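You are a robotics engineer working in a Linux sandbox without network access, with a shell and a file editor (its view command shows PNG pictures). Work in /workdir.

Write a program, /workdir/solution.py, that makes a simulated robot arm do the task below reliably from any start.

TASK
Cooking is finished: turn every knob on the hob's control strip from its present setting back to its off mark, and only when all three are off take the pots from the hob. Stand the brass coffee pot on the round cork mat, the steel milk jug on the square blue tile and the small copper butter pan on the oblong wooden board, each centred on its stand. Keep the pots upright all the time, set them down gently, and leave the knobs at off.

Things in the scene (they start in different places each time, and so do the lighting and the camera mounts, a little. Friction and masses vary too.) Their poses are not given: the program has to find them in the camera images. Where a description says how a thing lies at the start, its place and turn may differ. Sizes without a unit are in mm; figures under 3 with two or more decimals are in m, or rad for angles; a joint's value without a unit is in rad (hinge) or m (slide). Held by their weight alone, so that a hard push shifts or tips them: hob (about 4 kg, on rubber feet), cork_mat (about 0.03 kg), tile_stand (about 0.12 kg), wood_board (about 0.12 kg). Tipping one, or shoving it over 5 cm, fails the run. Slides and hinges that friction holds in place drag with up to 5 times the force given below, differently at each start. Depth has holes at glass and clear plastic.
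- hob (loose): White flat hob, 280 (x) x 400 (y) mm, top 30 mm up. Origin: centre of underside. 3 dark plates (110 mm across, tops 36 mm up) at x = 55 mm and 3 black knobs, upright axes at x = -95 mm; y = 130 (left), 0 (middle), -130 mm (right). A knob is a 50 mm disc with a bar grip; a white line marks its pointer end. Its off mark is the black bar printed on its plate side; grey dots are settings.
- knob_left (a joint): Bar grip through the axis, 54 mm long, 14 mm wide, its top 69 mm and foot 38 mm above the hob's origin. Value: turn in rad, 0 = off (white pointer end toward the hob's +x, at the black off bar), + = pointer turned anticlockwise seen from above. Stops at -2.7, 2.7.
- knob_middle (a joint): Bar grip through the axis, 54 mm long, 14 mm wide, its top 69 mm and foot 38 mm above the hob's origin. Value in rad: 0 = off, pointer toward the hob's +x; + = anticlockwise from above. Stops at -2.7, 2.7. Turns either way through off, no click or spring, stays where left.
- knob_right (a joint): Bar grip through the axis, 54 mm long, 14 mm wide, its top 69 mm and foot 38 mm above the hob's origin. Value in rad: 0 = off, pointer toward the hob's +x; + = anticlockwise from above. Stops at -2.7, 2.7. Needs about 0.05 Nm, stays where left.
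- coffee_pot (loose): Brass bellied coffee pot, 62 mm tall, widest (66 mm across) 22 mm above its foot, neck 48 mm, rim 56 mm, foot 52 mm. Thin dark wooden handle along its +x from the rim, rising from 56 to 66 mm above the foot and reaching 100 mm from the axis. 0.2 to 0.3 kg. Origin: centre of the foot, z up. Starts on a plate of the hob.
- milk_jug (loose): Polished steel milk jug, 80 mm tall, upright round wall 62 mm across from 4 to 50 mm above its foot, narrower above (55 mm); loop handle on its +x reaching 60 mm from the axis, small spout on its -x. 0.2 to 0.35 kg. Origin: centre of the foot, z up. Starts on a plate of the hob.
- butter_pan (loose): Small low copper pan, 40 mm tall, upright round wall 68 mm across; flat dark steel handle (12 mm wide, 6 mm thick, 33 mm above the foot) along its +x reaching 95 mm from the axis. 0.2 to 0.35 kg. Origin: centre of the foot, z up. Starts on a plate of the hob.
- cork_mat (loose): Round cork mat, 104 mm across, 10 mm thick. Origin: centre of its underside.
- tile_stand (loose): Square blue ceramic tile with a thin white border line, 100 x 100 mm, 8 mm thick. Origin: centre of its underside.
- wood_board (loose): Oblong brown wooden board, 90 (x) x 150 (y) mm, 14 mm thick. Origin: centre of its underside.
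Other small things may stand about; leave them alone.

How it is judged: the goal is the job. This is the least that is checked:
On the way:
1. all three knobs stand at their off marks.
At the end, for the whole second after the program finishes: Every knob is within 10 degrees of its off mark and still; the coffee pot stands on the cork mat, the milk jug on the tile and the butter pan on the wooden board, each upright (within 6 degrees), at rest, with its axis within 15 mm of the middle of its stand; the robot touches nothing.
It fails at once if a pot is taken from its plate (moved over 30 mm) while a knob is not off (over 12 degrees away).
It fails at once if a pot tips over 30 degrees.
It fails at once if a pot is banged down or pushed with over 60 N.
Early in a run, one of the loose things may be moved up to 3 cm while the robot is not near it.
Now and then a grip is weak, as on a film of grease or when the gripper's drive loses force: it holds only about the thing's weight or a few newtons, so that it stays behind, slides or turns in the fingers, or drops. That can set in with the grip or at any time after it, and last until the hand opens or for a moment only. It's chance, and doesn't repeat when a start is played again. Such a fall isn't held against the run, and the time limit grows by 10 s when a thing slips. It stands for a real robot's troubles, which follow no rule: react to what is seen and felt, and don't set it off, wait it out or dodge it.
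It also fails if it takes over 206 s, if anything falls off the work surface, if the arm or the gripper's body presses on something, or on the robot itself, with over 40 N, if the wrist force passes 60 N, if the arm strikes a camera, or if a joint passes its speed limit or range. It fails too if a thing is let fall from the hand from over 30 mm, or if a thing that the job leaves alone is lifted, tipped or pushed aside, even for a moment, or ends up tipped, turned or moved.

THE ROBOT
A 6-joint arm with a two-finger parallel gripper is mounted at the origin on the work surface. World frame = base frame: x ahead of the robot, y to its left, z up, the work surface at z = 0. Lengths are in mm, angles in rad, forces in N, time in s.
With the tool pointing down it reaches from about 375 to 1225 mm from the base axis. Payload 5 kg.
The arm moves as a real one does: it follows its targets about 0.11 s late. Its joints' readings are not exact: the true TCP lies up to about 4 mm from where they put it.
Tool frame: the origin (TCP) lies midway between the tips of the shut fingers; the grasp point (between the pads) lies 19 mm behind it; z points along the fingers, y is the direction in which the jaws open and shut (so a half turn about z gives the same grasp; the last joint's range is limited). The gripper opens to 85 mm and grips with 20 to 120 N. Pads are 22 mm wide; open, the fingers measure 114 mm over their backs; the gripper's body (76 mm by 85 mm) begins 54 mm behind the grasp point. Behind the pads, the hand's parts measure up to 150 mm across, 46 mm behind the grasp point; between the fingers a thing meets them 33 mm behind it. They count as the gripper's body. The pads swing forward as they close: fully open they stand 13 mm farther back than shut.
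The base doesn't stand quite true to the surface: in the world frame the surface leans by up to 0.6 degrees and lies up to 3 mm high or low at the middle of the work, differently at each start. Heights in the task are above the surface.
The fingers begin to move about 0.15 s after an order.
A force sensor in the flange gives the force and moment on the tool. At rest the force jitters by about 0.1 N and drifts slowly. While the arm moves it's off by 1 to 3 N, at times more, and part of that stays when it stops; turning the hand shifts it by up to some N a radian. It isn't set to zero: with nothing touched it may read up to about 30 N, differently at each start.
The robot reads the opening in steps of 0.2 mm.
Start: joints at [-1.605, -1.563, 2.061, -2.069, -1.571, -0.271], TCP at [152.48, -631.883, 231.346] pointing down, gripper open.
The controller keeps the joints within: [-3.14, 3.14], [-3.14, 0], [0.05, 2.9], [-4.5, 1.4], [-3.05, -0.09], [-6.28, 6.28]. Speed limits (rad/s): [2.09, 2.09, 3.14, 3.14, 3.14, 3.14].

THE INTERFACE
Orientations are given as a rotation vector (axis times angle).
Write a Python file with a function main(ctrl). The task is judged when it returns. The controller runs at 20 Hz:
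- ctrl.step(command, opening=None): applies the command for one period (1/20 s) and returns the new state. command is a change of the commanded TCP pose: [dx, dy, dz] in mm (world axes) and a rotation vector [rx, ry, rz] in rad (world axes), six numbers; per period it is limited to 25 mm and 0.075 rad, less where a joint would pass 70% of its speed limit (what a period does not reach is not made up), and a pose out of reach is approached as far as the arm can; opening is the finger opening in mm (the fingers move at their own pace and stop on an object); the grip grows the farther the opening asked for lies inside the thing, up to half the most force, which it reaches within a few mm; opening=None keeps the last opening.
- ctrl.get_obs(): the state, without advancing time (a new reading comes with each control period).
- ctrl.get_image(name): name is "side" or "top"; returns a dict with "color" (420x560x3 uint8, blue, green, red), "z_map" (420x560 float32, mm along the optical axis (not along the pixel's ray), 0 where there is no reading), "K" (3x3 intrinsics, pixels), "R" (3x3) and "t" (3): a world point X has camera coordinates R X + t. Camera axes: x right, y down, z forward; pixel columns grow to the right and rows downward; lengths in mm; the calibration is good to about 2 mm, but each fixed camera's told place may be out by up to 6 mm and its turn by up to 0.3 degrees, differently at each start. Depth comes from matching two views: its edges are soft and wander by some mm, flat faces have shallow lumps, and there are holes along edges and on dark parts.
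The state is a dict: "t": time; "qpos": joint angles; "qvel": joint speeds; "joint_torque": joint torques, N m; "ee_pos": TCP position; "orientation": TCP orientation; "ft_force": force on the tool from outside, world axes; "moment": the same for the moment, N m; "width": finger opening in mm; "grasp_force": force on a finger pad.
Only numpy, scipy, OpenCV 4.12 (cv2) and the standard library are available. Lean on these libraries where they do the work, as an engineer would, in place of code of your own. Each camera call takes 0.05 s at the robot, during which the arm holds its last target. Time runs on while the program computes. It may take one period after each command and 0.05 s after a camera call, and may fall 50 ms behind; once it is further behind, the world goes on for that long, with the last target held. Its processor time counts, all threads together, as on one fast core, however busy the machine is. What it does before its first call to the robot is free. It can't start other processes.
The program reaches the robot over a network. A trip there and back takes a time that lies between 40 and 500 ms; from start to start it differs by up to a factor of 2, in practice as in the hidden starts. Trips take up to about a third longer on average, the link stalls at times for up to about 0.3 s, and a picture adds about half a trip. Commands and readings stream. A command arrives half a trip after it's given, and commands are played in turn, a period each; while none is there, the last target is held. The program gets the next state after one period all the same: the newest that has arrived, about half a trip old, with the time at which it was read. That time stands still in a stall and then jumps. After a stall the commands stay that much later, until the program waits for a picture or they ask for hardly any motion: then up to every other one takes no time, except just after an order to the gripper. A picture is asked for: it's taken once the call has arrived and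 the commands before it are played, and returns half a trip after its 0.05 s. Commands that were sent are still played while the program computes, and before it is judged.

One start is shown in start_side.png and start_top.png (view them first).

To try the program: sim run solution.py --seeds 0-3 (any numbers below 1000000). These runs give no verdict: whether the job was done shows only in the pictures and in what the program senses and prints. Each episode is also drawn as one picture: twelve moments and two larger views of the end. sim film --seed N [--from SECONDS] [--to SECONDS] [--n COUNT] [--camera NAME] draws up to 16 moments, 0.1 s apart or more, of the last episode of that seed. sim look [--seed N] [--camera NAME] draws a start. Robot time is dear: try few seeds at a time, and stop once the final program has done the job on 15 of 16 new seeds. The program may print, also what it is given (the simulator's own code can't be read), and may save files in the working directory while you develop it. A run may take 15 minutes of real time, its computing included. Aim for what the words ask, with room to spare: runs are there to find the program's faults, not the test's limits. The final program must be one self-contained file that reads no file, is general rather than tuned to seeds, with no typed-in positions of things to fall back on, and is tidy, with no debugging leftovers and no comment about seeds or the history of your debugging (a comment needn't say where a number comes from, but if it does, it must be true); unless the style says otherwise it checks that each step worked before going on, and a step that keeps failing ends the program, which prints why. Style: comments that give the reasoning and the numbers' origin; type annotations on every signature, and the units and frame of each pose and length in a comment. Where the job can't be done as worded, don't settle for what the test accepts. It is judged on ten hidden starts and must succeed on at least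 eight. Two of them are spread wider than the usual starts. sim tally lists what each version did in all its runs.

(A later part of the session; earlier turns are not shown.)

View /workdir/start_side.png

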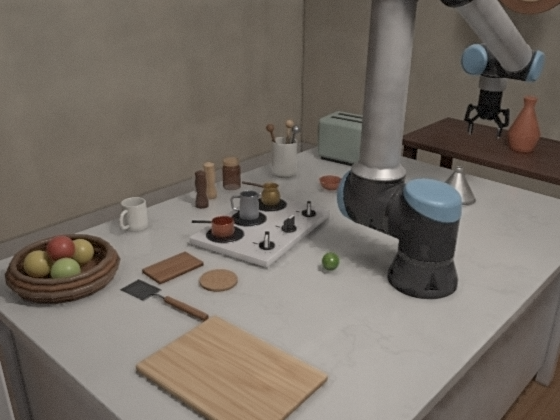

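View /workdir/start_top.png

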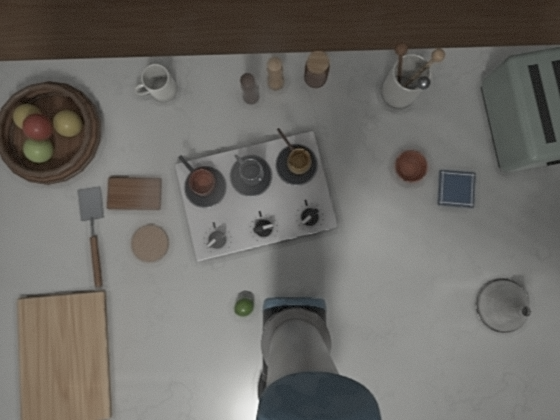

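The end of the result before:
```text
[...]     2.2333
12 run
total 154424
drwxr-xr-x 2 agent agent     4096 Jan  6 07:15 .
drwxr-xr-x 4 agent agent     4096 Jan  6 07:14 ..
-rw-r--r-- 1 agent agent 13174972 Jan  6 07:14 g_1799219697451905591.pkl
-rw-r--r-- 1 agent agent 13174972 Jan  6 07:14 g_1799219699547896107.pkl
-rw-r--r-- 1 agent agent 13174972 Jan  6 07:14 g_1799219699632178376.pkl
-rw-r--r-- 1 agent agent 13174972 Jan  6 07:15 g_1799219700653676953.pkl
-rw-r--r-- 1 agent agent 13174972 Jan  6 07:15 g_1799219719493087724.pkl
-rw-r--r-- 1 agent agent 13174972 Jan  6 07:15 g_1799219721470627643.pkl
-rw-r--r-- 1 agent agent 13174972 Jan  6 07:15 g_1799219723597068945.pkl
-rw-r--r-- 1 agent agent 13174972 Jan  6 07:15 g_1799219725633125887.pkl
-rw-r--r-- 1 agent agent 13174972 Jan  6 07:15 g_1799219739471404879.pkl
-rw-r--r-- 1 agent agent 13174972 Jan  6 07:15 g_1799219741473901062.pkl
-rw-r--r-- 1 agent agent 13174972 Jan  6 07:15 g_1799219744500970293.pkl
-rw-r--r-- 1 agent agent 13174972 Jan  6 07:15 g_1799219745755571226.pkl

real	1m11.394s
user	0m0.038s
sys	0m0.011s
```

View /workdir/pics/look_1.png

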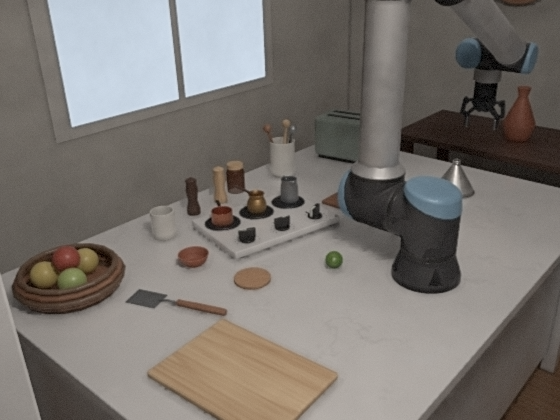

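```bash
cd /workdir; cat > lib0.py <<'E'
import numpy as np, pickle, glob, cv2
D=[pickle.load(open(f,'rb')) for f in sorted(glob.glob('data/g_*.pkl'))]
def cloud(im):
    z=im['z_map'];K=im['K'];v,u=np.mgrid[:420,:560]
    P=np.stack([(u-K[0,2])/K[0,0]*z,(v-K[1,2])/K[1,1]*z,z],-1)
    return (P-im['t'])@im['R']
def tile(ims,n):
    ims=list(ims)
    while len(ims)%n: ims.append(ims[0]*0)
    return np.vstack([np.hstack(ims[i:i+n]) for i in range(0,len(ims),n)])
E
python3 -c "
from lib0 import *
np.set_printoptions(precision=3,suppress=True)
for d in D[:3]:
  for n in ('top','side'):
    i=d[n][0];print(n,i['K'],i['R'],-i['R'].T@i['t'])
cv2.imwrite('pics/a.png',tile([d['top'][0]['color'] for d in D],3))
o=[]
for d in D[:2]:
  for n in ('top','side'):
    for k in (0,1):
      P=cloud(d[n][k]);h=cv2.applyColorMap(np.clip((P[...,2]+10)*2,0,255).astype('uint8'),cv2.COLORMAP_TURBO);h[d[n][k]['z_map']==0]=0
      o.append(cv2.resize(h[90:300,100:380],None,fx=2,fy=2,interpolation=0))
cv2.imwrite('pics/b.png',tile(o,4))
"
```

View /workdir/pics/a.png

View /workdir/pics/b.png

```text
top [[432.863   0.    283.056]
 [  0.    432.863 209.496]
 [  0.      0.      1.   ]] [[ 0.014 -1.     0.02 ]
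 [-0.993 -0.017 -0.119]
 [ 0.119 -0.018 -0.993]] [ 350.402   17.253 1213.474]
side [[576.3     0.    290.214]
 [  0.    576.3   211.692]
 [  0.      0.      1.   ]] [[-0.749 -0.663 -0.002]
 [-0.287  0.328 -0.9  ]
 [ 0.597 -0.673 -0.436]] [-629.393 1271.272  880.683]
top [[432.863   0.    283.056]
 [  0.    432.863 209.496]
 [  0.      0.      1.   ]] [[ 0.023 -1.    -0.011]
 [-0.995 -0.022 -0.097]
 [ 0.097  0.013 -0.995]] [ 353.525    5.383 1211.556]
side [[576.3     0.    290.214]
 [  0.    576.3   211.692]
 [  0.      0.      1.   ]] [[-0.753 -0.658  0.002]
 [-0.268  0.303 -0.915]
 [ 0.601 -0.69  -0.404]] [-652.425 1280.553  829.071]
top [[432.863   0.    283.056]
 [  0.    432.863 209.496]
 [  0.      0.      1.   ]] [[-0.02  -1.    -0.002]
 [-0.993  0.02  -0.114]
 [ 0.114  0.    -0.994]] [ 351.126    9.382 1209.858]
side [[576.3     0.    290.214]
 [  0.    576.3   211.692]
 [  0.      0.      1.   ]] [[-0.759 -0.651 -0.014]
 [-0.274  0.338 -0.9  ]
 [ 0.591 -0.68  -0.435]] [-617.03  1273.898  860.962]
```

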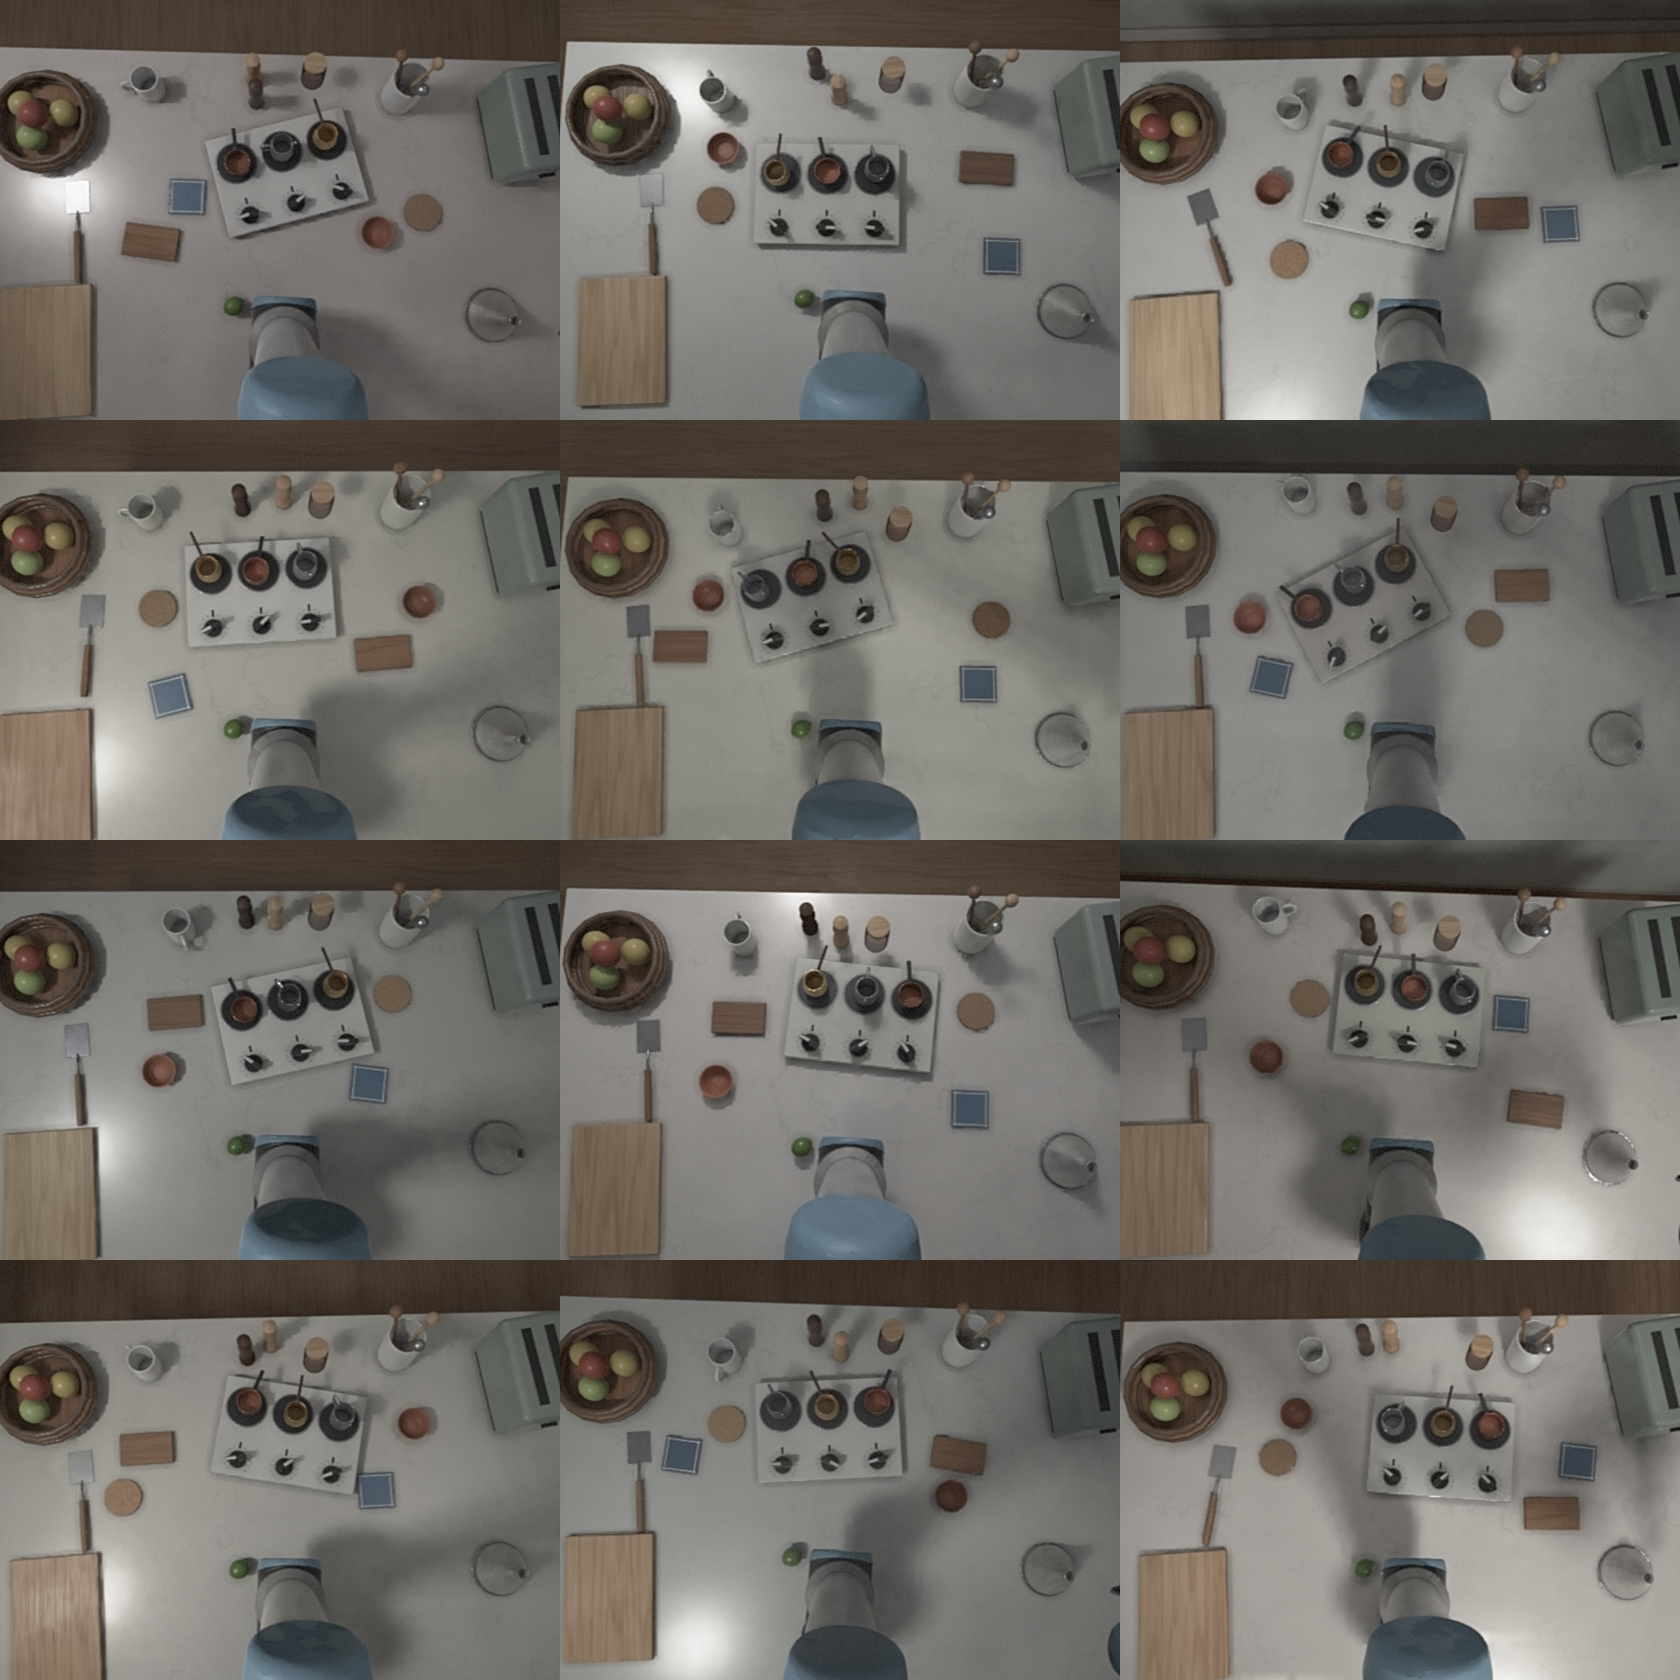

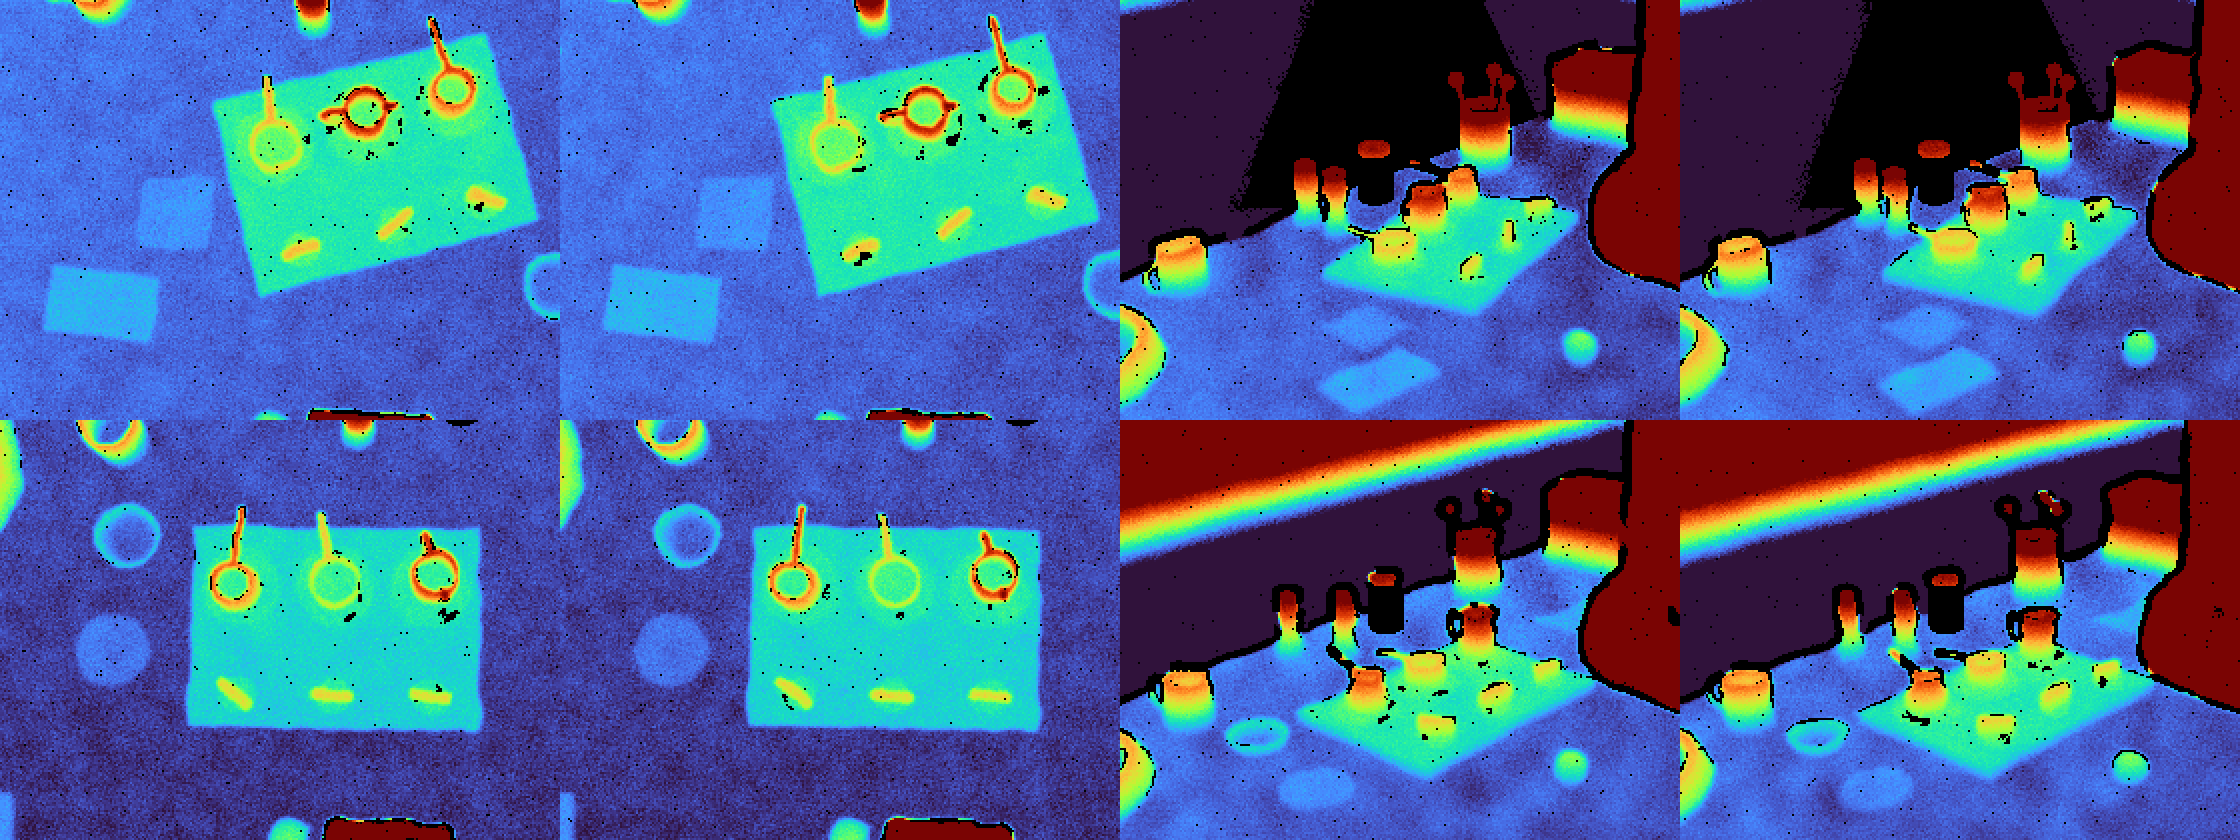

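```bash
cd /workdir; cat >> lib0.py <<'E'
def ortho(im,img,z,x0,x1,y0,y1,res=1.0):
    X,Y=np.meshgrid(np.arange(x1,x0,-res),np.arange(y1,y0,-res),indexing='ij')
    P=np.stack([X,Y,X*0+z],-1)@im['R'].T+im['t'];p=P@im['K'].T
    return cv2.remap(img,(p[...,0]/p[...,2]).astype('f4'),(p[...,1]/p[...,2]).astype('f4'),cv2.INTER_CUBIC)
E
python3 -c "
from lib0 import *
o=[]
for d in D[:9]:
  c=np.mean([i['color'] for i in d['top']],0).astype('f4')
  o.append(np.clip(ortho(d['top'][0],c,69,400,830,-230,290,.8)*1.5,0,255).astype('uint8'))
cv2.imwrite('pics/a.png',tile(o,3))
"
```

View /workdir/pics/a.png

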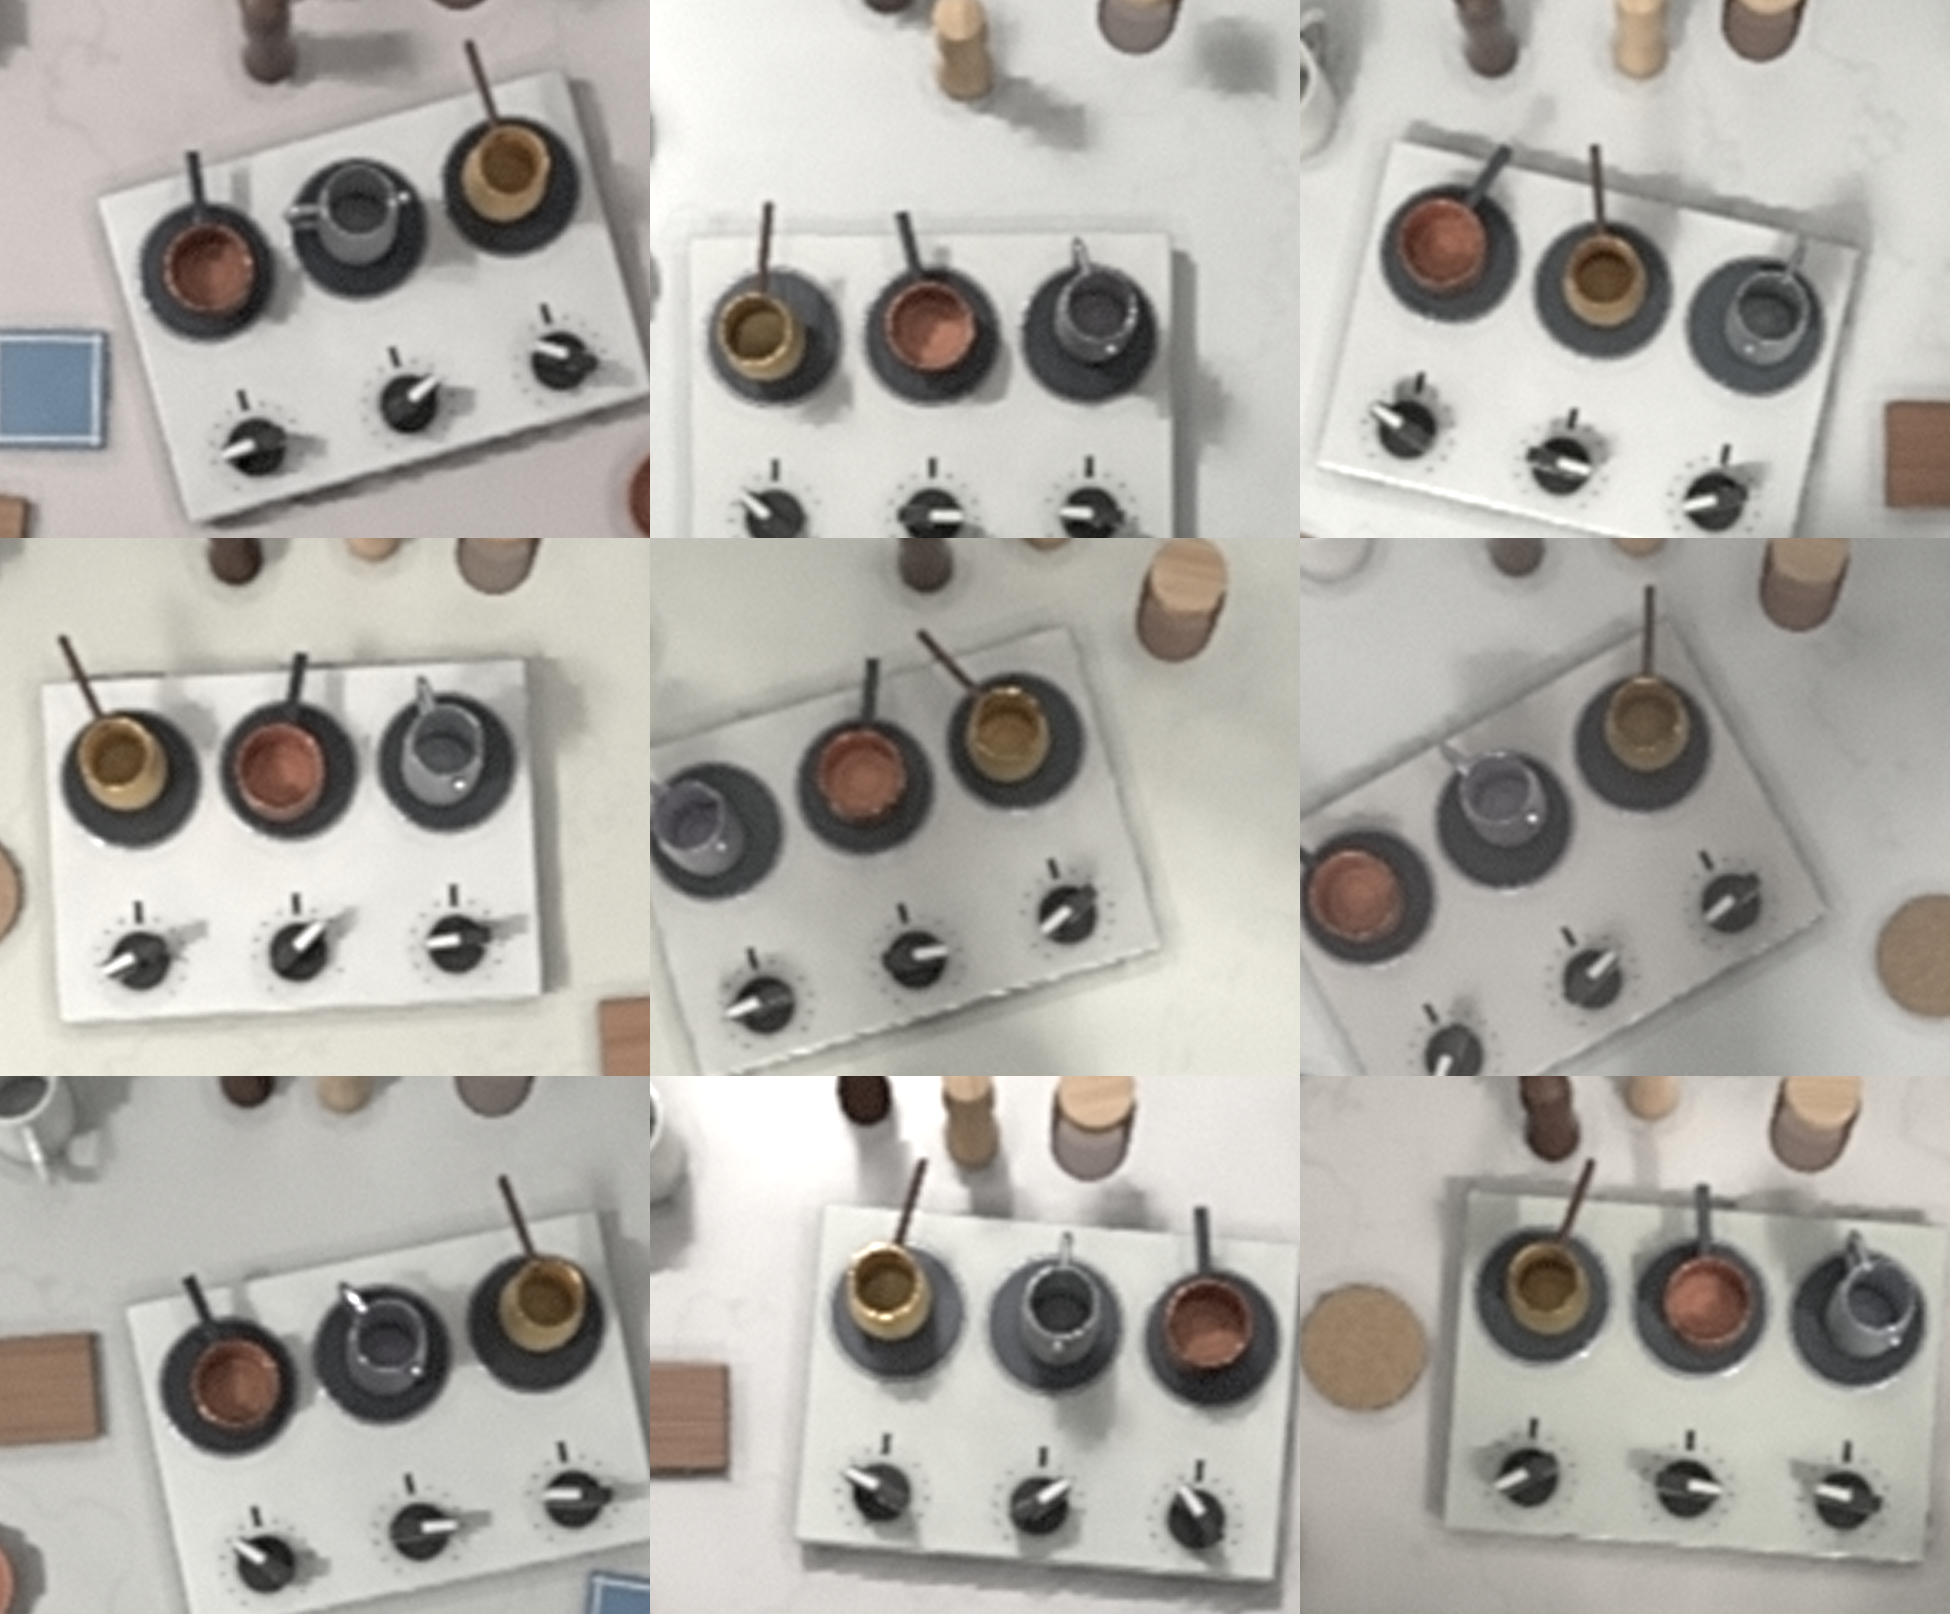

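```bash
cd /workdir; cat > part_see.py <<'E'
"""Turn the hob's three knobs off, then stand each pot on its own stand.

Units: mm, rad, N, s. Two frames are used:
  world  the robot's base frame, in which the arm is commanded;
  scene  the world as the top camera sees it, levelled so that the work surface is z = 0.
The camera's told pose and the arm's readings together may be out by over 10 mm, more than the
open hand has to spare round a pot. So the shift between the two frames is measured by touch: its
height on the hob's top, and its x and y by letting the fingers centre themselves on the knobs.
Yaws are anticlockwise from +x, seen from above. The hand's yaw is that of the tool's x axis, so
the jaws close at right angles to it.
"""
from __future__ import annotations

from dataclasses import dataclass, field
from typing import Any, Callable

import cv2
import numpy as np
from scipy import ndimage, optimize
from scipy.spatial.transform import Rotation

Array = np.ndarray
cv2.setNumThreads(1)  # All threads count against the clock, so more of them gain nothing.


class Failure(Exception):
    """A step did not work; the message says why."""


# ------------------------------------------------------------------------------------------------
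# The things, as the task describes them
# ------------------------------------------------------------------------------------------------

HOB_SIZE = (280.0, 400.0)  # mm along the hob's x and y
HOB_TOP, PLATE_TOP, DISC_TOP, BAR_TOP = 30.0, 36.0, 38.0, 69.0  # mm above the surface
PLATE_RADIUS, DISC_RADIUS, BAR_WIDTH = 55.0, 25.0, 14.0  # mm
PLATES = np.array([[55.0, 130.0], [55.0, 0.0], [55.0, -130.0]])  # mm, hob frame
KNOBS = np.array([[-95.0, 130.0], [-95.0, 0.0], [-95.0, -130.0]])  # mm, hob frame
KNOB_NAMES = ("left", "middle", "right")


@dataclass(frozen=True)
class StandKind:
    """A stand's shape and look."""
    name: str
    size: tuple[float, float]  # mm along its own x and y
    is_round: bool
    top: float  # mm above the surface
    warmth: float  # +1 if redder than the work surface, -1 if bluer


@dataclass(frozen=True)
class PotKind:
    """A pot's shape (mm; heights above its foot), how it is gripped and where it belongs."""
    name: str
    height: float
    rim_radius: float  # to the middle of the rim's wall
    width: float  # across the part that the pads hold
    handle_reach: float  # from the axis
    handle_height: float  # of the handle's top
    grip_height: float  # of the TCP
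    stand: StandKind


MAT = StandKind("cork mat", (104.0, 104.0), True, 10.0, 1.0)
TILE = StandKind("tile", (100.0, 100.0), False, 8.0, -1.0)
BOARD = StandKind("wooden board", (90.0, 150.0), False, 14.0, 1.0)
# At these widths the pads' tips stand about 6 mm behind the TCP, and a thing meets the hand 52 mm
# behind it. So the jug is held as low as its rim allows, by the top 14 mm of its upright wall; the
# pads reach 6 mm below the coffee pot's belly; and they cover the upper two thirds of the pan.
JUG = PotKind("milk jug", 80.0, 27.0, 62.0, 60.0, 70.0, 30.0, TILE)
COFFEE = PotKind("coffee pot", 62.0, 26.5, 66.0, 100.0, 63.0, 9.0, MAT)
PAN = PotKind("butter pan", 40.0, 33.0, 68.0, 95.0, 36.0, 7.0, BOARD)
POT_KINDS = (JUG, COFFEE, PAN)


@dataclass
class Pose:
    """Where a thing stands, in the scene frame."""
    xy: Array  # mm
    yaw: float  # rad; a pot's is that of its handle
    z: float = 0.0  # mm, height of its underside

    def to_scene(self, points: Array) -> Array:
        """Points (..., 2) in the thing's frame to the scene frame, mm."""
        return self.xy + points @ turn(self.yaw).T

    def from_scene(self, points: Array) -> Array:
        """Points (..., 2) in the scene frame to the thing's frame, mm."""
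        return (points - self.xy) @ turn(self.yaw)


def turn(yaw: float) -> Array:
    """The 2 x 2 matrix that turns by yaw (rad)."""
    return np.array([[np.cos(yaw), -np.sin(yaw)], [np.sin(yaw), np.cos(yaw)]])


def heading(yaw: float | Array) -> Array:
    """Unit vectors (..., 2) along the yaws (rad)."""
    return np.stack([np.cos(yaw), np.sin(yaw)], axis=-1)


def wrap(angle: float | Array, period: float = 2 * np.pi) -> float | Array:
    """The angle (rad) brought to within half a period of zero."""
    return (angle + period / 2) % period - period / 2


def length(vector: Array) -> float:
    """Euclidean length, in the vector's unit."""
    return float(np.linalg.norm(vector))


# ------------------------------------------------------------------------------------------------
# Seeing
# ------------------------------------------------------------------------------------------------

# Maps cover the part of the surface ahead of the robot; rows run along scene x, columns along y.
CELL = 2.0  # mm; a pixel spans 2.8 mm on the surface
MAP_CORNER = np.array([150.0, -760.0])  # mm, scene frame
MAP_SHAPE = (425, 760)
MAP_XY = MAP_CORNER + CELL * np.indices(MAP_SHAPE).transpose(1, 2, 0)  # mm, scene frame


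def raw_points(shots: list[dict[str, Any]]) -> Array:
    """Each pixel's point in the world frame as told (mm; NaN in holes), averaged over the shots."""
    depths = np.array([shot["z_map"] for shot in shots])
    count = (depths > 0).sum(axis=0)
    depth = np.where(count > 0, depths.sum(axis=0) / np.maximum(count, 1), np.nan)
    rows, cols = np.indices(depth.shape)
    rays = np.stack([cols, rows, np.ones_like(rows)], axis=-1) @ np.linalg.inv(shots[0]["K"]).T
    return (rays * depth[..., None] - shots[0]["t"]) @ shots[0]["R"]


def fit_surface(points: Array) -> Array:
    """The work surface as (a, b, c) in z = a x + b y + c, from world points in mm."""
    points = points[::4, ::4].reshape(-1, 3)
    # The surface's lean and height and the camera's error together stay within 25 mm of z = 0.
    points = points[(np.abs(points[:, 2]) < 25.0) & (points[:, 0] > MAP_CORNER[0])]
    if len(points) < 1000:
        raise Failure("the top camera does not show the work surface")
    basis = np.column_stack([points[:, :2], np.ones(len(points))])
    keep = np.ones(len(points), bool)
    for band in (8.0, 5.0, 3.0, 3.0, 3.0):  # mm; a narrowing band sheds the stands and boards
        plane = np.linalg.lstsq(basis[keep], points[keep, 2], rcond=None)[0]
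        keep = np.abs(basis @ plane - points[:, 2]) < band
    return plane


class View:
    """A few pictures from the top camera, averaged and put in the scene frame."""

    def __init__(self, shots: list[dict[str, Any]]) -> None:
        points = raw_points(shots)
        self.surface = fit_surface(points)
        points[..., 2] -= points[..., :2] @ self.surface[:2] + self.surface[2]
        self.points = points  # mm, scene frame, one per pixel
        self.camera = shots[0]
        self.height = points[..., 2].astype(np.float32)  # mm, per pixel
        colour = np.mean([shot["color"] for shot in shots], axis=0, dtype=np.float32)
        # The bare surface is nearly white, which takes out the tint of the light.
        colour /= np.median(colour[np.abs(self.height) < 2.0], axis=0)
        self.grey = colour.mean(axis=2)
        self.warmth = (colour[..., 2] - colour[..., 0]) / (colour[..., 2] + colour[..., 0] + 0.02)

    def sample(self, image: Array, xy: Array, z: float) -> Array:
        """The image's values where the scene points xy (rows, columns, 2) at height z appear; mm."""
        lifted = xy @ self.surface[:2] + self.surface[2] + z
        world = np.concatenate([xy, lifted[..., None]], axis=-1)
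        pixel = (world @ self.camera["R"].T + self.camera["t"]) @ self.camera["K"].T
        pixel = (pixel[..., :2] / pixel[..., 2:]).astype(np.float32)
        return cv2.remap(image, pixel, None, cv2.INTER_LINEAR, borderValue=np.nan)

    def near(self, xy: Array, radius: float) -> Array:
        """The scene points (n, 3) within radius of the upright through xy; mm."""
        offset = self.points[..., :2] - xy
        return self.points[offset[..., 0] ** 2 + offset[..., 1] ** 2 < radius ** 2]


def outline(size: tuple[float, float], is_round: bool, yaw: float, band: float) -> Array:
    """A map filter that gives 1 where evidence is +1 inside the shape and -1 in a band (mm) round it."""
    half = int((np.hypot(*size) / 2 + band) / CELL) + 1
    local = CELL * (np.indices((2 * half + 1,) * 2).transpose(1, 2, 0) - half) @ turn(yaw)
    if is_round:
        outside = np.linalg.norm(local, axis=-1) - size[0] / 2
    else:
        outside = (np.abs(local) - np.array(size) / 2).max(axis=-1)
    inner = np.clip(0.5 - outside / CELL, 0, 1)
    outer = np.clip(0.5 - (outside - band) / CELL, 0, 1) - inner
    return (inner / inner.sum() - outer / outer.sum()).astype(np.float32) / 2


def match_shape(evidence: Array, size: tuple[float, float], is_round: bool) -> tuple[Pose, float]:
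    """The scene pose at which a shape (mm) best fits a map of evidence, and the fit (at most 1)."""
    def best_of(yaws: Array, rows: slice, cols: slice) -> tuple[Pose, float]:
        fits = []
        for yaw in yaws:
            score = cv2.filter2D(evidence[rows, cols], -1, outline(size, is_round, yaw, 12.0),
                                 borderType=cv2.BORDER_CONSTANT)
            cell = np.unravel_index(score.argmax(), score.shape)
            fits.append((Pose(MAP_XY[rows, cols][cell], float(yaw)), float(score[cell])))
        return max(fits, key=lambda fit: fit[1])

    if is_round:
        return best_of(np.zeros(1), slice(None), slice(None))
    period = np.pi / 2 if size[0] == size[1] else np.pi
    rough, _ = best_of(np.arange(0, period, np.radians(15)), slice(None), slice(None))
    row, col = ((rough.xy - MAP_CORNER) / CELL).astype(int)
    reach = int(0.8 * max(size) / CELL)
    return best_of(rough.yaw + np.radians(np.arange(-9, 10, 2)),
                   slice(max(row - reach, 0), row + reach), slice(max(col - reach, 0), col + reach))


def find_stand(view: View, kind: StandKind) -> Pose:
    """A stand's scene pose, from its height and colour. A pot on it counts neither way."""
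    height = view.sample(view.height, MAP_XY, kind.top)
    warmth = kind.warmth * view.sample(view.warmth, MAP_XY, kind.top)
    by_height = np.clip(2 * height / kind.top - 1, -1, 1)
    by_colour = np.clip(warmth / 0.1 - 1, -1, 1)  # The stands measure 0.2 to 0.4, the surface 0.
    evidence = np.where(height < kind.top + 8.0, (by_height + by_colour) / 2, 0.0)
    pose, fit = match_shape(np.nan_to_num(evidence).astype(np.float32), kind.size, kind.is_round)
    return pose, fit


def find_hob(view: View) -> Pose:
    """The hob's scene pose: roughly from its raised top, then from its plates' and knobs' edges."""
    height = view.sample(view.height, MAP_XY, HOB_TOP)
    evidence = np.where(height < HOB_TOP + 10.0, np.where(height > HOB_TOP - 8.0, 1, -1), 0)
    rough, fit = match_shape(evidence.astype(np.float32), HOB_SIZE, False)
    if fit < 0.6:
        raise Failure("the hob is not to be seen")

    def plate_brightness(pose: Pose) -> float:
        rings = PLATES[:, None] + 0.85 * PLATE_RADIUS * heading(np.arange(0, 2 * np.pi, 0.2))
        return float(view.sample(view.grey, pose.to_scene(rings), PLATE_TOP).mean())

    # The outline fits either way round; the dark plates tell which.
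    hob = min(rough, Pose(rough.xy, float(wrap(rough.yaw + np.pi))), key=plate_brightness)
    circles = ([(centre, PLATE_RADIUS, PLATE_TOP - 2.0) for centre in PLATES]
               + [(centre, DISC_RADIUS, DISC_TOP - 2.0) for centre in KNOBS])
    rays = heading(np.linspace(0, 2 * np.pi, 60, endpoint=False))
    for search in (10.0, 4.0):  # mm to either side of the expected edge
        edges, centres, radii = [], [], []
        for centre, radius, z in circles:
            steps = radius + np.arange(-search, search, 0.25)
            spokes = hob.to_scene(centre + rays[:, None] * steps[:, None])
            slope = ndimage.gaussian_filter1d(view.sample(view.grey, spokes, z), 5.0, order=1)
            edges.append(spokes[np.arange(len(rays)), slope.argmax(axis=1)])
            centres.append(np.tile(centre, (len(rays), 1)))
            radii.append(np.full(len(rays), radius))
        edges, centres, radii = map(np.concatenate, (edges, centres, radii))

        def misfit(p: Array) -> Array:
            return np.linalg.norm(Pose(p[:2], p[2]).from_scene(edges) - centres, axis=1) - radii - p[3]

        # Pots and bars hide parts of the circles, hence the robust loss.
        result = optimize.least_squares(misfit, [*hob.xy, hob.yaw, 0.0], loss="cauchy", f_scale=0.7,
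                                        x_scale=[1, 1, 0.01, 1])
        hob = Pose(result.x[:2], float(result.x[2]))
    if np.median(np.abs(result.fun)) > 1.5:
        raise Failure("the hob's plates and knobs are not where its outline puts them")
    return hob


def read_knob(view: View, hob: Pose, index: int) -> float:
    """A knob's turn from off (rad, + anticlockwise), from the white line along half of its bar."""
    angles = np.radians(np.arange(-180.0, 180.0))
    along, across = heading(angles)[:, None], heading(angles + np.pi / 2)[:, None]

    def strip(image: Array, start: float, stop: float, side: float) -> Array:
        """Values along a line from start to stop, side off the bar's middle (mm), for each angle."""
        line = KNOBS[index] + along * np.arange(start, stop)[:, None] + across * side
        return view.sample(image, hob.to_scene(line), BAR_TOP)

    # The line is brighter than the bar to both sides of it; an edge or a glare is not.
    flanks = np.maximum(strip(view.grey, 5, 22, -5.5), strip(view.grey, 5, 22, 5.5))
    contrast = (strip(view.grey, 5, 22, 0.0) - flanks).mean(axis=1)
    bar = np.nan_to_num(strip(view.height, -22, 23, 0.0), nan=BAR_TOP - 10.0).mean(axis=1)
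    contrast = ndimage.gaussian_filter1d(contrast, 3.0, mode="wrap")
    best = np.argmax(np.where(bar > bar.max() - 6.0, contrast, -np.inf))
    return float(angles[best]), contrast[best], wrap(angles[ndimage.gaussian_filter1d(bar,5,mode='wrap').argmax()]-angles[best],np.pi)
E
cat > t1.py <<'E'
from lib0 import *
from part_see import *
import time
np.set_printoptions(precision=2,suppress=True,linewidth=200)
for d in D:
    t=time.process_time();v=View(d['top'][:3]);t1=time.process_time();h=find_hob(v);t2=time.process_time()
    S=[find_stand(v,k) for k in (MAT,TILE,BOARD)]
    t3=time.process_time()
    print(v.surface*[1e3,1e3,1],h.xy,round(h.yaw,3),[(s.xy,round(f,2)) for s,f in S],np.array([t1-t,t2-t1,t3-t2]))
    print('   ',np.array([read_knob(v,h,i) for i in range(3)]).ravel()*([57.3,1,57.3]*3))
v=View(D[1]['top'][:3]);h=find_hob(v)
o=[]
for j in (1,3,5,8):
  v=View(D[j]['top'][:3]);h=find_hob(v)
  for c in h.to_scene(PLATES):
    P=v.near(c,110);im=np.zeros((440,440,3),'uint8')
    P=P[np.argsort(P[:,2])]
    col=cv2.applyColorMap(np.clip((P[:,2]-25)*2.6,0,255).astype('uint8'),cv2.COLORMAP_TURBO)[:,0]
    for p,cc in zip(P,col): cv2.circle(im,(int(220-2*(p[1]-c[1])),int(220-2*(p[0]-c[0]))),2,cc.tolist(),-1)
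    o.append(im)
cv2.imwrite('pics/a.png',tile(o,3))
E
python3 t1.py
```

View /workdir/pics/a.png

```text
[4.33 7.54 1.78] [602.21 -12.99] 0.282 [(array([ 494., -398.]), 0.71), (array([528., 264.]), 0.65), (array([400., 356.]), 0.79)] [0.18 1.19 1.29]
    [ 90.01   0.56   8.   -61.     0.52  -3.    62.     0.55  -7.  ]
[ 9.36 -0.39 -6.66] [512.99  66.46] 0.005 [(array([476., 380.]), 0.77), (array([ 352., -420.]), 0.62), (array([ 596., -378.]), 0.78)] [0.04 1.13 1.4 ]
    [ 52.     0.46   1.   -91.01   0.55  -3.    81.01   0.51   3.  ]
[-10.23   4.69   3.4 ] [552.95  61.87] -0.232 [(array([356., 328.]), 0.75), (array([ 440., -428.]), 0.62), (array([ 474., -264.]), 0.8)] [0.04 1.11 1.27]
    [ 69.01   0.46   1.   -93.01   0.48   1.   115.01   0.51   3.  ]
[-0.86  7.01  5.86] [597.57  58.62] 0.053 [(array([554., 338.]), 0.67), (array([316., 300.]), 0.64), (array([ 426., -276.]), 0.79)] [0.04 1.1  1.3 ]
    [119.01   0.55  -4.   -51.     0.53  -1.    98.01   0.6   -4.  ]
[-7.88 -1.85  2.16] [588.66 107.11] 0.286 [(array([ 526., -400.]), 0.74), (array([ 348., -360.]), 0.67), (array([442., 472.]), 0.78)] [0.04 1.12 1.3 ]
    [ 102.01    0.47   -6.   -100.01    0.43    7.    116.01    0.47   -1.  ]
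[-6.77 -2.72  7.39] [562.2  104.27] 0.505 [(array([ 500., -232.]), 0.65), (array([358., 352.]), 0.63), (array([ 622., -336.]), 0.74)] [0.05 1.1  1.35]
    [131.01   0.44   0.   -74.01   0.39  -2.   102.01   0.37  -2.  ]
[-0.74  8.99 -4.39] [562.42 -28.2 ] 0.203 [(array([ 636., -314.]), 0.73), (array([ 382., -238.]), 0.66), (array([590., 298.]), 0.76)] [0.04 1.1  1.29]
    [ 47.     0.59   2.   -96.01   0.59   5.    74.01   0.52   2.  ]
[ 7.77  7.28 -3.7 ] [585.38 -29.35] -0.085 [(array([ 606., -346.]), 0.69), (array([ 336., -328.]), 0.67), (array([568., 312.]), 0.72)] [0.04 1.07 1.26]
    [ 66.     0.51  -1.   -49.     0.51  -8.    39.     0.47   3.  ]
[-3.65 -0.56  1.9 ] [598.37 -27.17] -0.075 [(array([626., 252.]), 0.69), (array([ 598., -314.]), 0.69), (array([ 332., -382.]), 0.71)] [0.04 1.05 1.27]
    [121.01   0.48   0.   -96.01   0.57   5.    80.01   0.54   3.  ]
[-5.99 -4.01  2.7 ] [599.13 -17.62] -0.189 [(array([434., 448.]), 0.72), (array([ 434., -256.]), 0.61), (array([570., 384.]), 0.75)] [0.04 1.2  1.41]
    [109.01   0.55   1.   -50.     0.52   1.   121.01   0.53   4.  ]
[-8.29  7.61  3.79] [579.73  36.12] 0.07 [(array([588., 322.]), 0.7), (array([498., 444.]), 0.6), (array([ 516., -330.]), 0.79)] [0.04 1.12 1.35]
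    [  93.01    0.4    -6.   -122.01    0.47    4.    105.01    0.54   -4.  ]
[ 0.4  -4.23 -1.81] [549.74 -90.2 ] -0.078 [(array([526., 372.]), 0.71), (array([ 506., -472.]), 0.66), (array([ 362., -392.]), 0.78)] [0.04 1.09 1.28]
    [ 56.     0.42   2.   -48.     0.39  -1.    50.     0.4   -6.  ]
```

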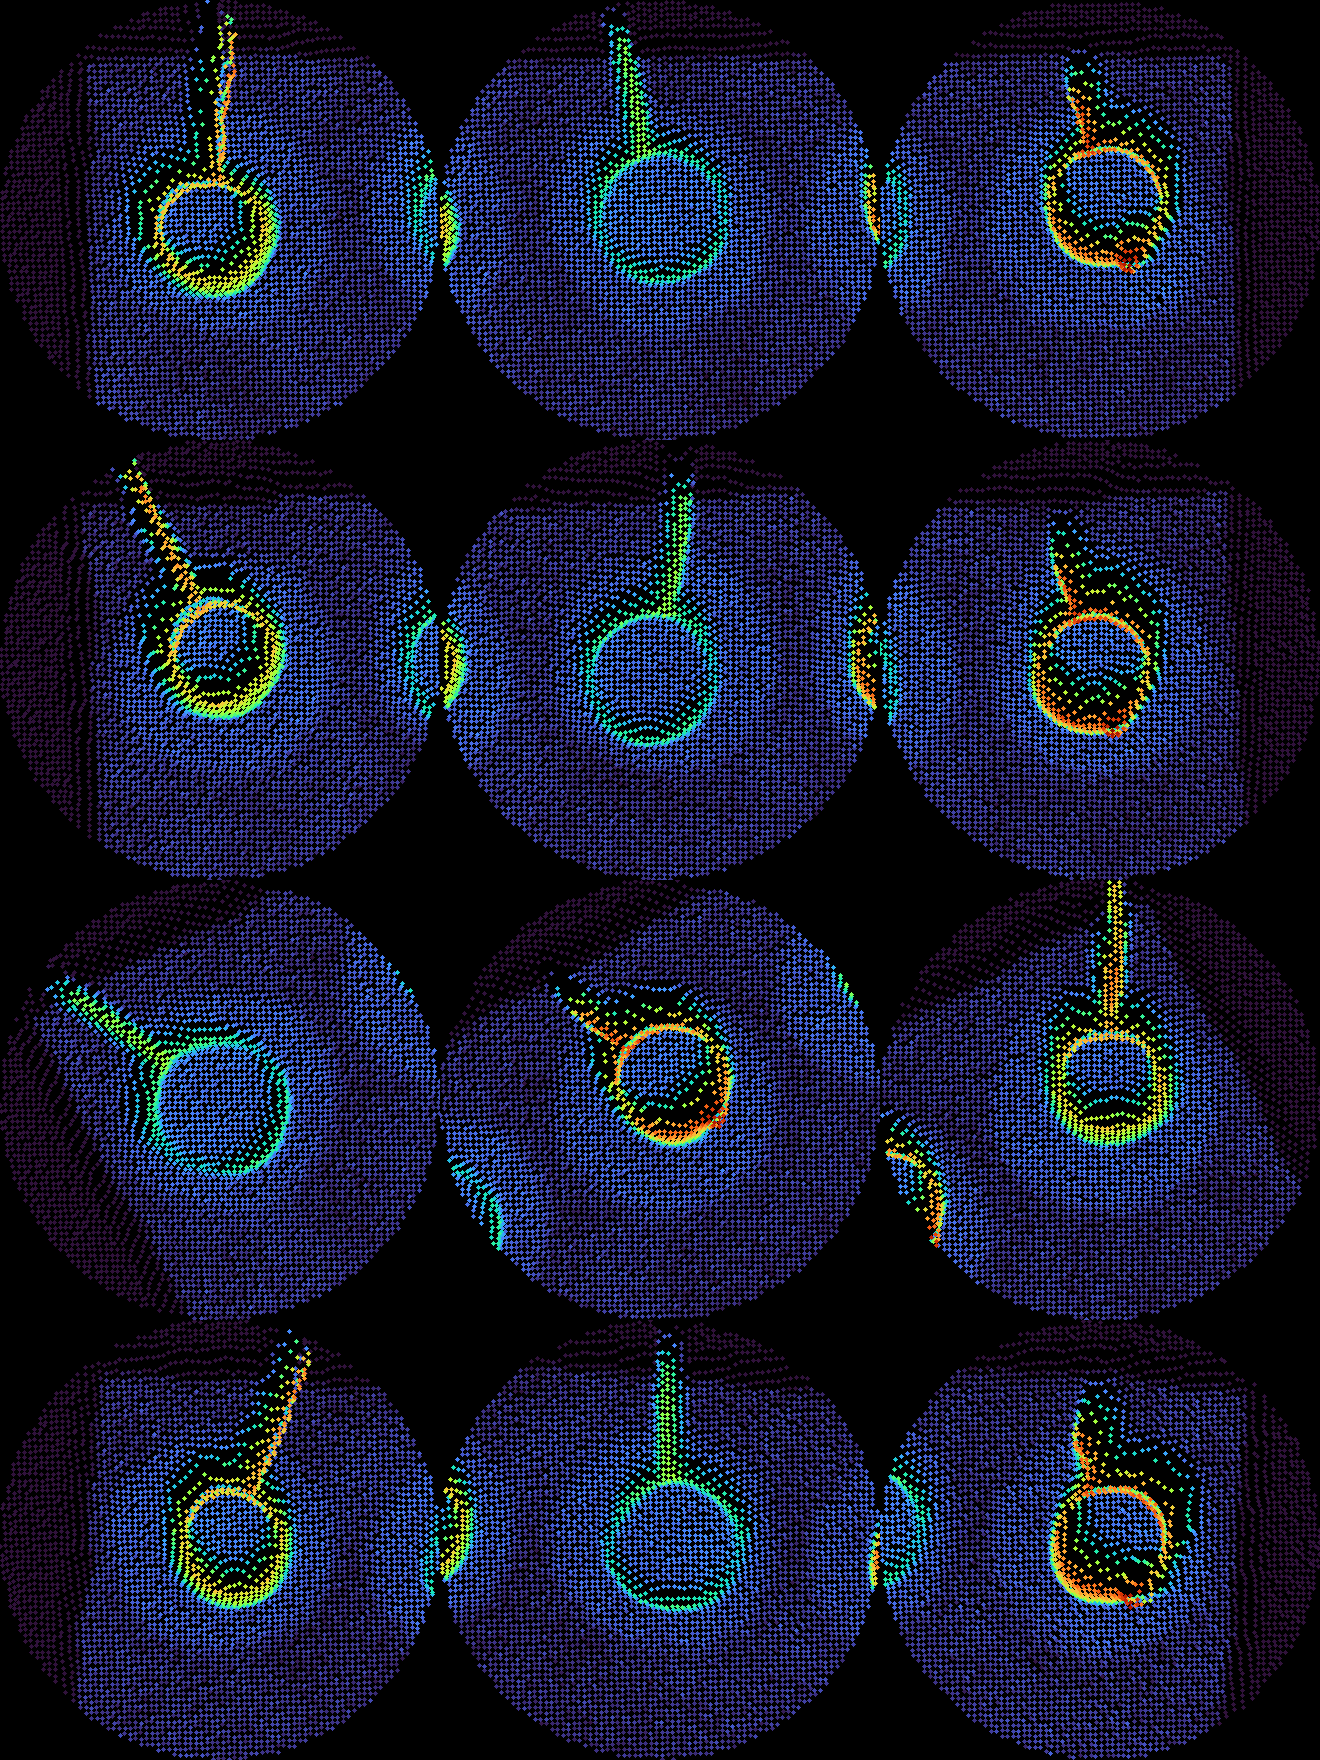

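```bash
cd /workdir; cat part_see.py > exp1.py; cat >> exp1.py <<'E'

class A:
    def __init__(s,c):
        s.c=c;s.s=c.get_obs();s.p=s.s['ee_pos'].copy();R=Rotation.from_rotvec(s.s['orientation']).as_matrix();s.yaw=np.arctan2(R[1,0],R[0,0]);s.n=0
    def step(s,d=(0,0,0),dy=0,o=None):
        s.s=s.c.step([*d,0,0,dy],o);s.p=s.p+d;s.yaw+=dy;s.n+=1
    def move(s,p,yaw,T,o=None):
        n=int(T*20);u=np.linspace(0,1,n+1);u=np.diff(u*u*(3-2*u));d=p-s.p;dy=yaw-s.yaw
        for k in u:s.step(d*k,dy*k,o)
        for i in range(12):s.step()
    def log(s,f0,tag=''):
        t=s.s;print(tag,'%.2f'%t['t'],s.p,t['ee_pos']-s.p,t['ft_force']-f0,'%.2f %.1f %.1f'%(t['moment'][2],t['width'],t['grasp_force']))
def main(ctrl):
    np.set_printoptions(precision=1,suppress=True,linewidth=200)
    v=View([ctrl.get_image('top') for i in range(2)]);h=find_hob(v);a=A(ctrl);print(a.yaw)
    def W(xy,z):return np.array([*xy,z+xy@v.surface[:2]+v.surface[2]])
    ang=read_knob(v,h,1)[0]
    a.move(np.array([450,-400,230.]),a.yaw/2,1.5,0)
    xy=h.to_scene(np.array([-45.,-65]))
    a.move(W(xy,200),h.yaw,2);a.move(W(xy,42),h.yaw,1.5);f0=a.s['ft_force']
    for i in range(200):
        a.step((0,0,-.2))
        if i%10==0 or a.s['ft_force'][2]-f0[2]>1:a.log(f0)
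        if a.s['ft_force'][2]-f0[2]>2:break
    dz=a.s['ee_pos'][2]-W(xy,30)[2];print('dz',dz)
    for i in range(12):a.step();a.log(f0,'hold')
    a.move(W(xy,110),h.yaw,1)
    xy=h.to_scene(KNOBS[1]);y=h.yaw+ang
    a.move(W(xy,110),y,2,45);a.move(W(xy,48+dz),y,1);f0=a.s['ft_force'];a.log(f0,str(heading(y+np.pi/2)))
    o=45
    while o>10:
        o-=.25;a.step(o=o)
        F=np.linalg.norm(a.s['ft_force']-f0)
        if o%2==0 or F>1:a.log(f0,'%.2f'%o)
        if F>3:break
    for i in range(14):a.step();a.log(f0,'hold')
    for i in range(100):
        F=(a.s['ft_force']-f0)[:2];n=heading(y+np.pi/2);o=max(o-.2,8)
        a.step((*(n*np.clip(F@n*.03,-.3,.3)),0),o=o)
        if i%3==0:a.log(f0,'adm %.1f'%o)
    for i in range(60):
        a.step(dy=-ang/120)
        if i%4==0:a.log(f0,'turn')
        if np.linalg.norm(a.s['ft_force']-f0)>15:break
    for i in range(10):a.step()
    a.log(f0,'turned')
    for i in range(16):a.step(o=45);a.log(f0,'open')
    a.move(W(xy,110),a.yaw,1)
E
sim run exp1.py --seeds 1
```

```text
seed 1: stopped at 10.97 s: the force at the wrist passed 60 N (10.97 s, 0.55 s of it while the program computed)
  peaks (forces smoothed over 0.04 s; joint_speed as a share of its limit): {'wrist_N': 60.67, 'joint_speed': 0.29}
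  printed:
    -1.334001102258503
     8.07 [494.2   9.   40.2] [-0.   0.   0.2] [ 0.1  0.1 -0.2] -0.09 0.0 0.0
     8.52 [494.2   9.   38.2] [ 0.  -0.   1.6] [-0.5  0.2 -0. ] -0.09 0.0 0.0
     9.07 [494.2   9.   36.2] [0.  0.  1.6] [-0.4  0.3 -0.3] -0.08 0.0 0.0
     9.57 [494.2   9.   34.2] [ 0.  -0.   1.6] [-0.1  0.2 -0.1] -0.08 0.0 0.0
     10.08 [494.2   9.   32.2] [-0.   0.   1.6] [-0.1  0.  -0.2] -0.09 0.0 0.0
     10.58 [494.2   9.   30.2] [0.  0.  1.6] [ 0.1  0.4 -0.3] -0.09 0.0 0.0
     10.69 [494.2   9.   29.8] [ 0.  -0.   1.6] [-4.3  1.1  9. ] -0.09 0.0 4.7
    dz 2.9871398699609415
    hold 10.74 [494.2   9.   29.8] [ 0.1 -0.   1.5] [-9.1  2.4 19.1] -0.08 0.0 9.7
    hold 10.79 [494.2   9.   29.8] [ 0.1 -0.1  1.4] [-13.7   3.4  28. ] -0.07 0.0 14.0
    hold 10.84 [494.2   9.   29.8] [ 0.2 -0.1  1.3] [-18.1   4.4  36.5] -0.07 0.0 18.3
seed 1 drawn, picture: /workdir/pics/film_13_1.png
1 run
```

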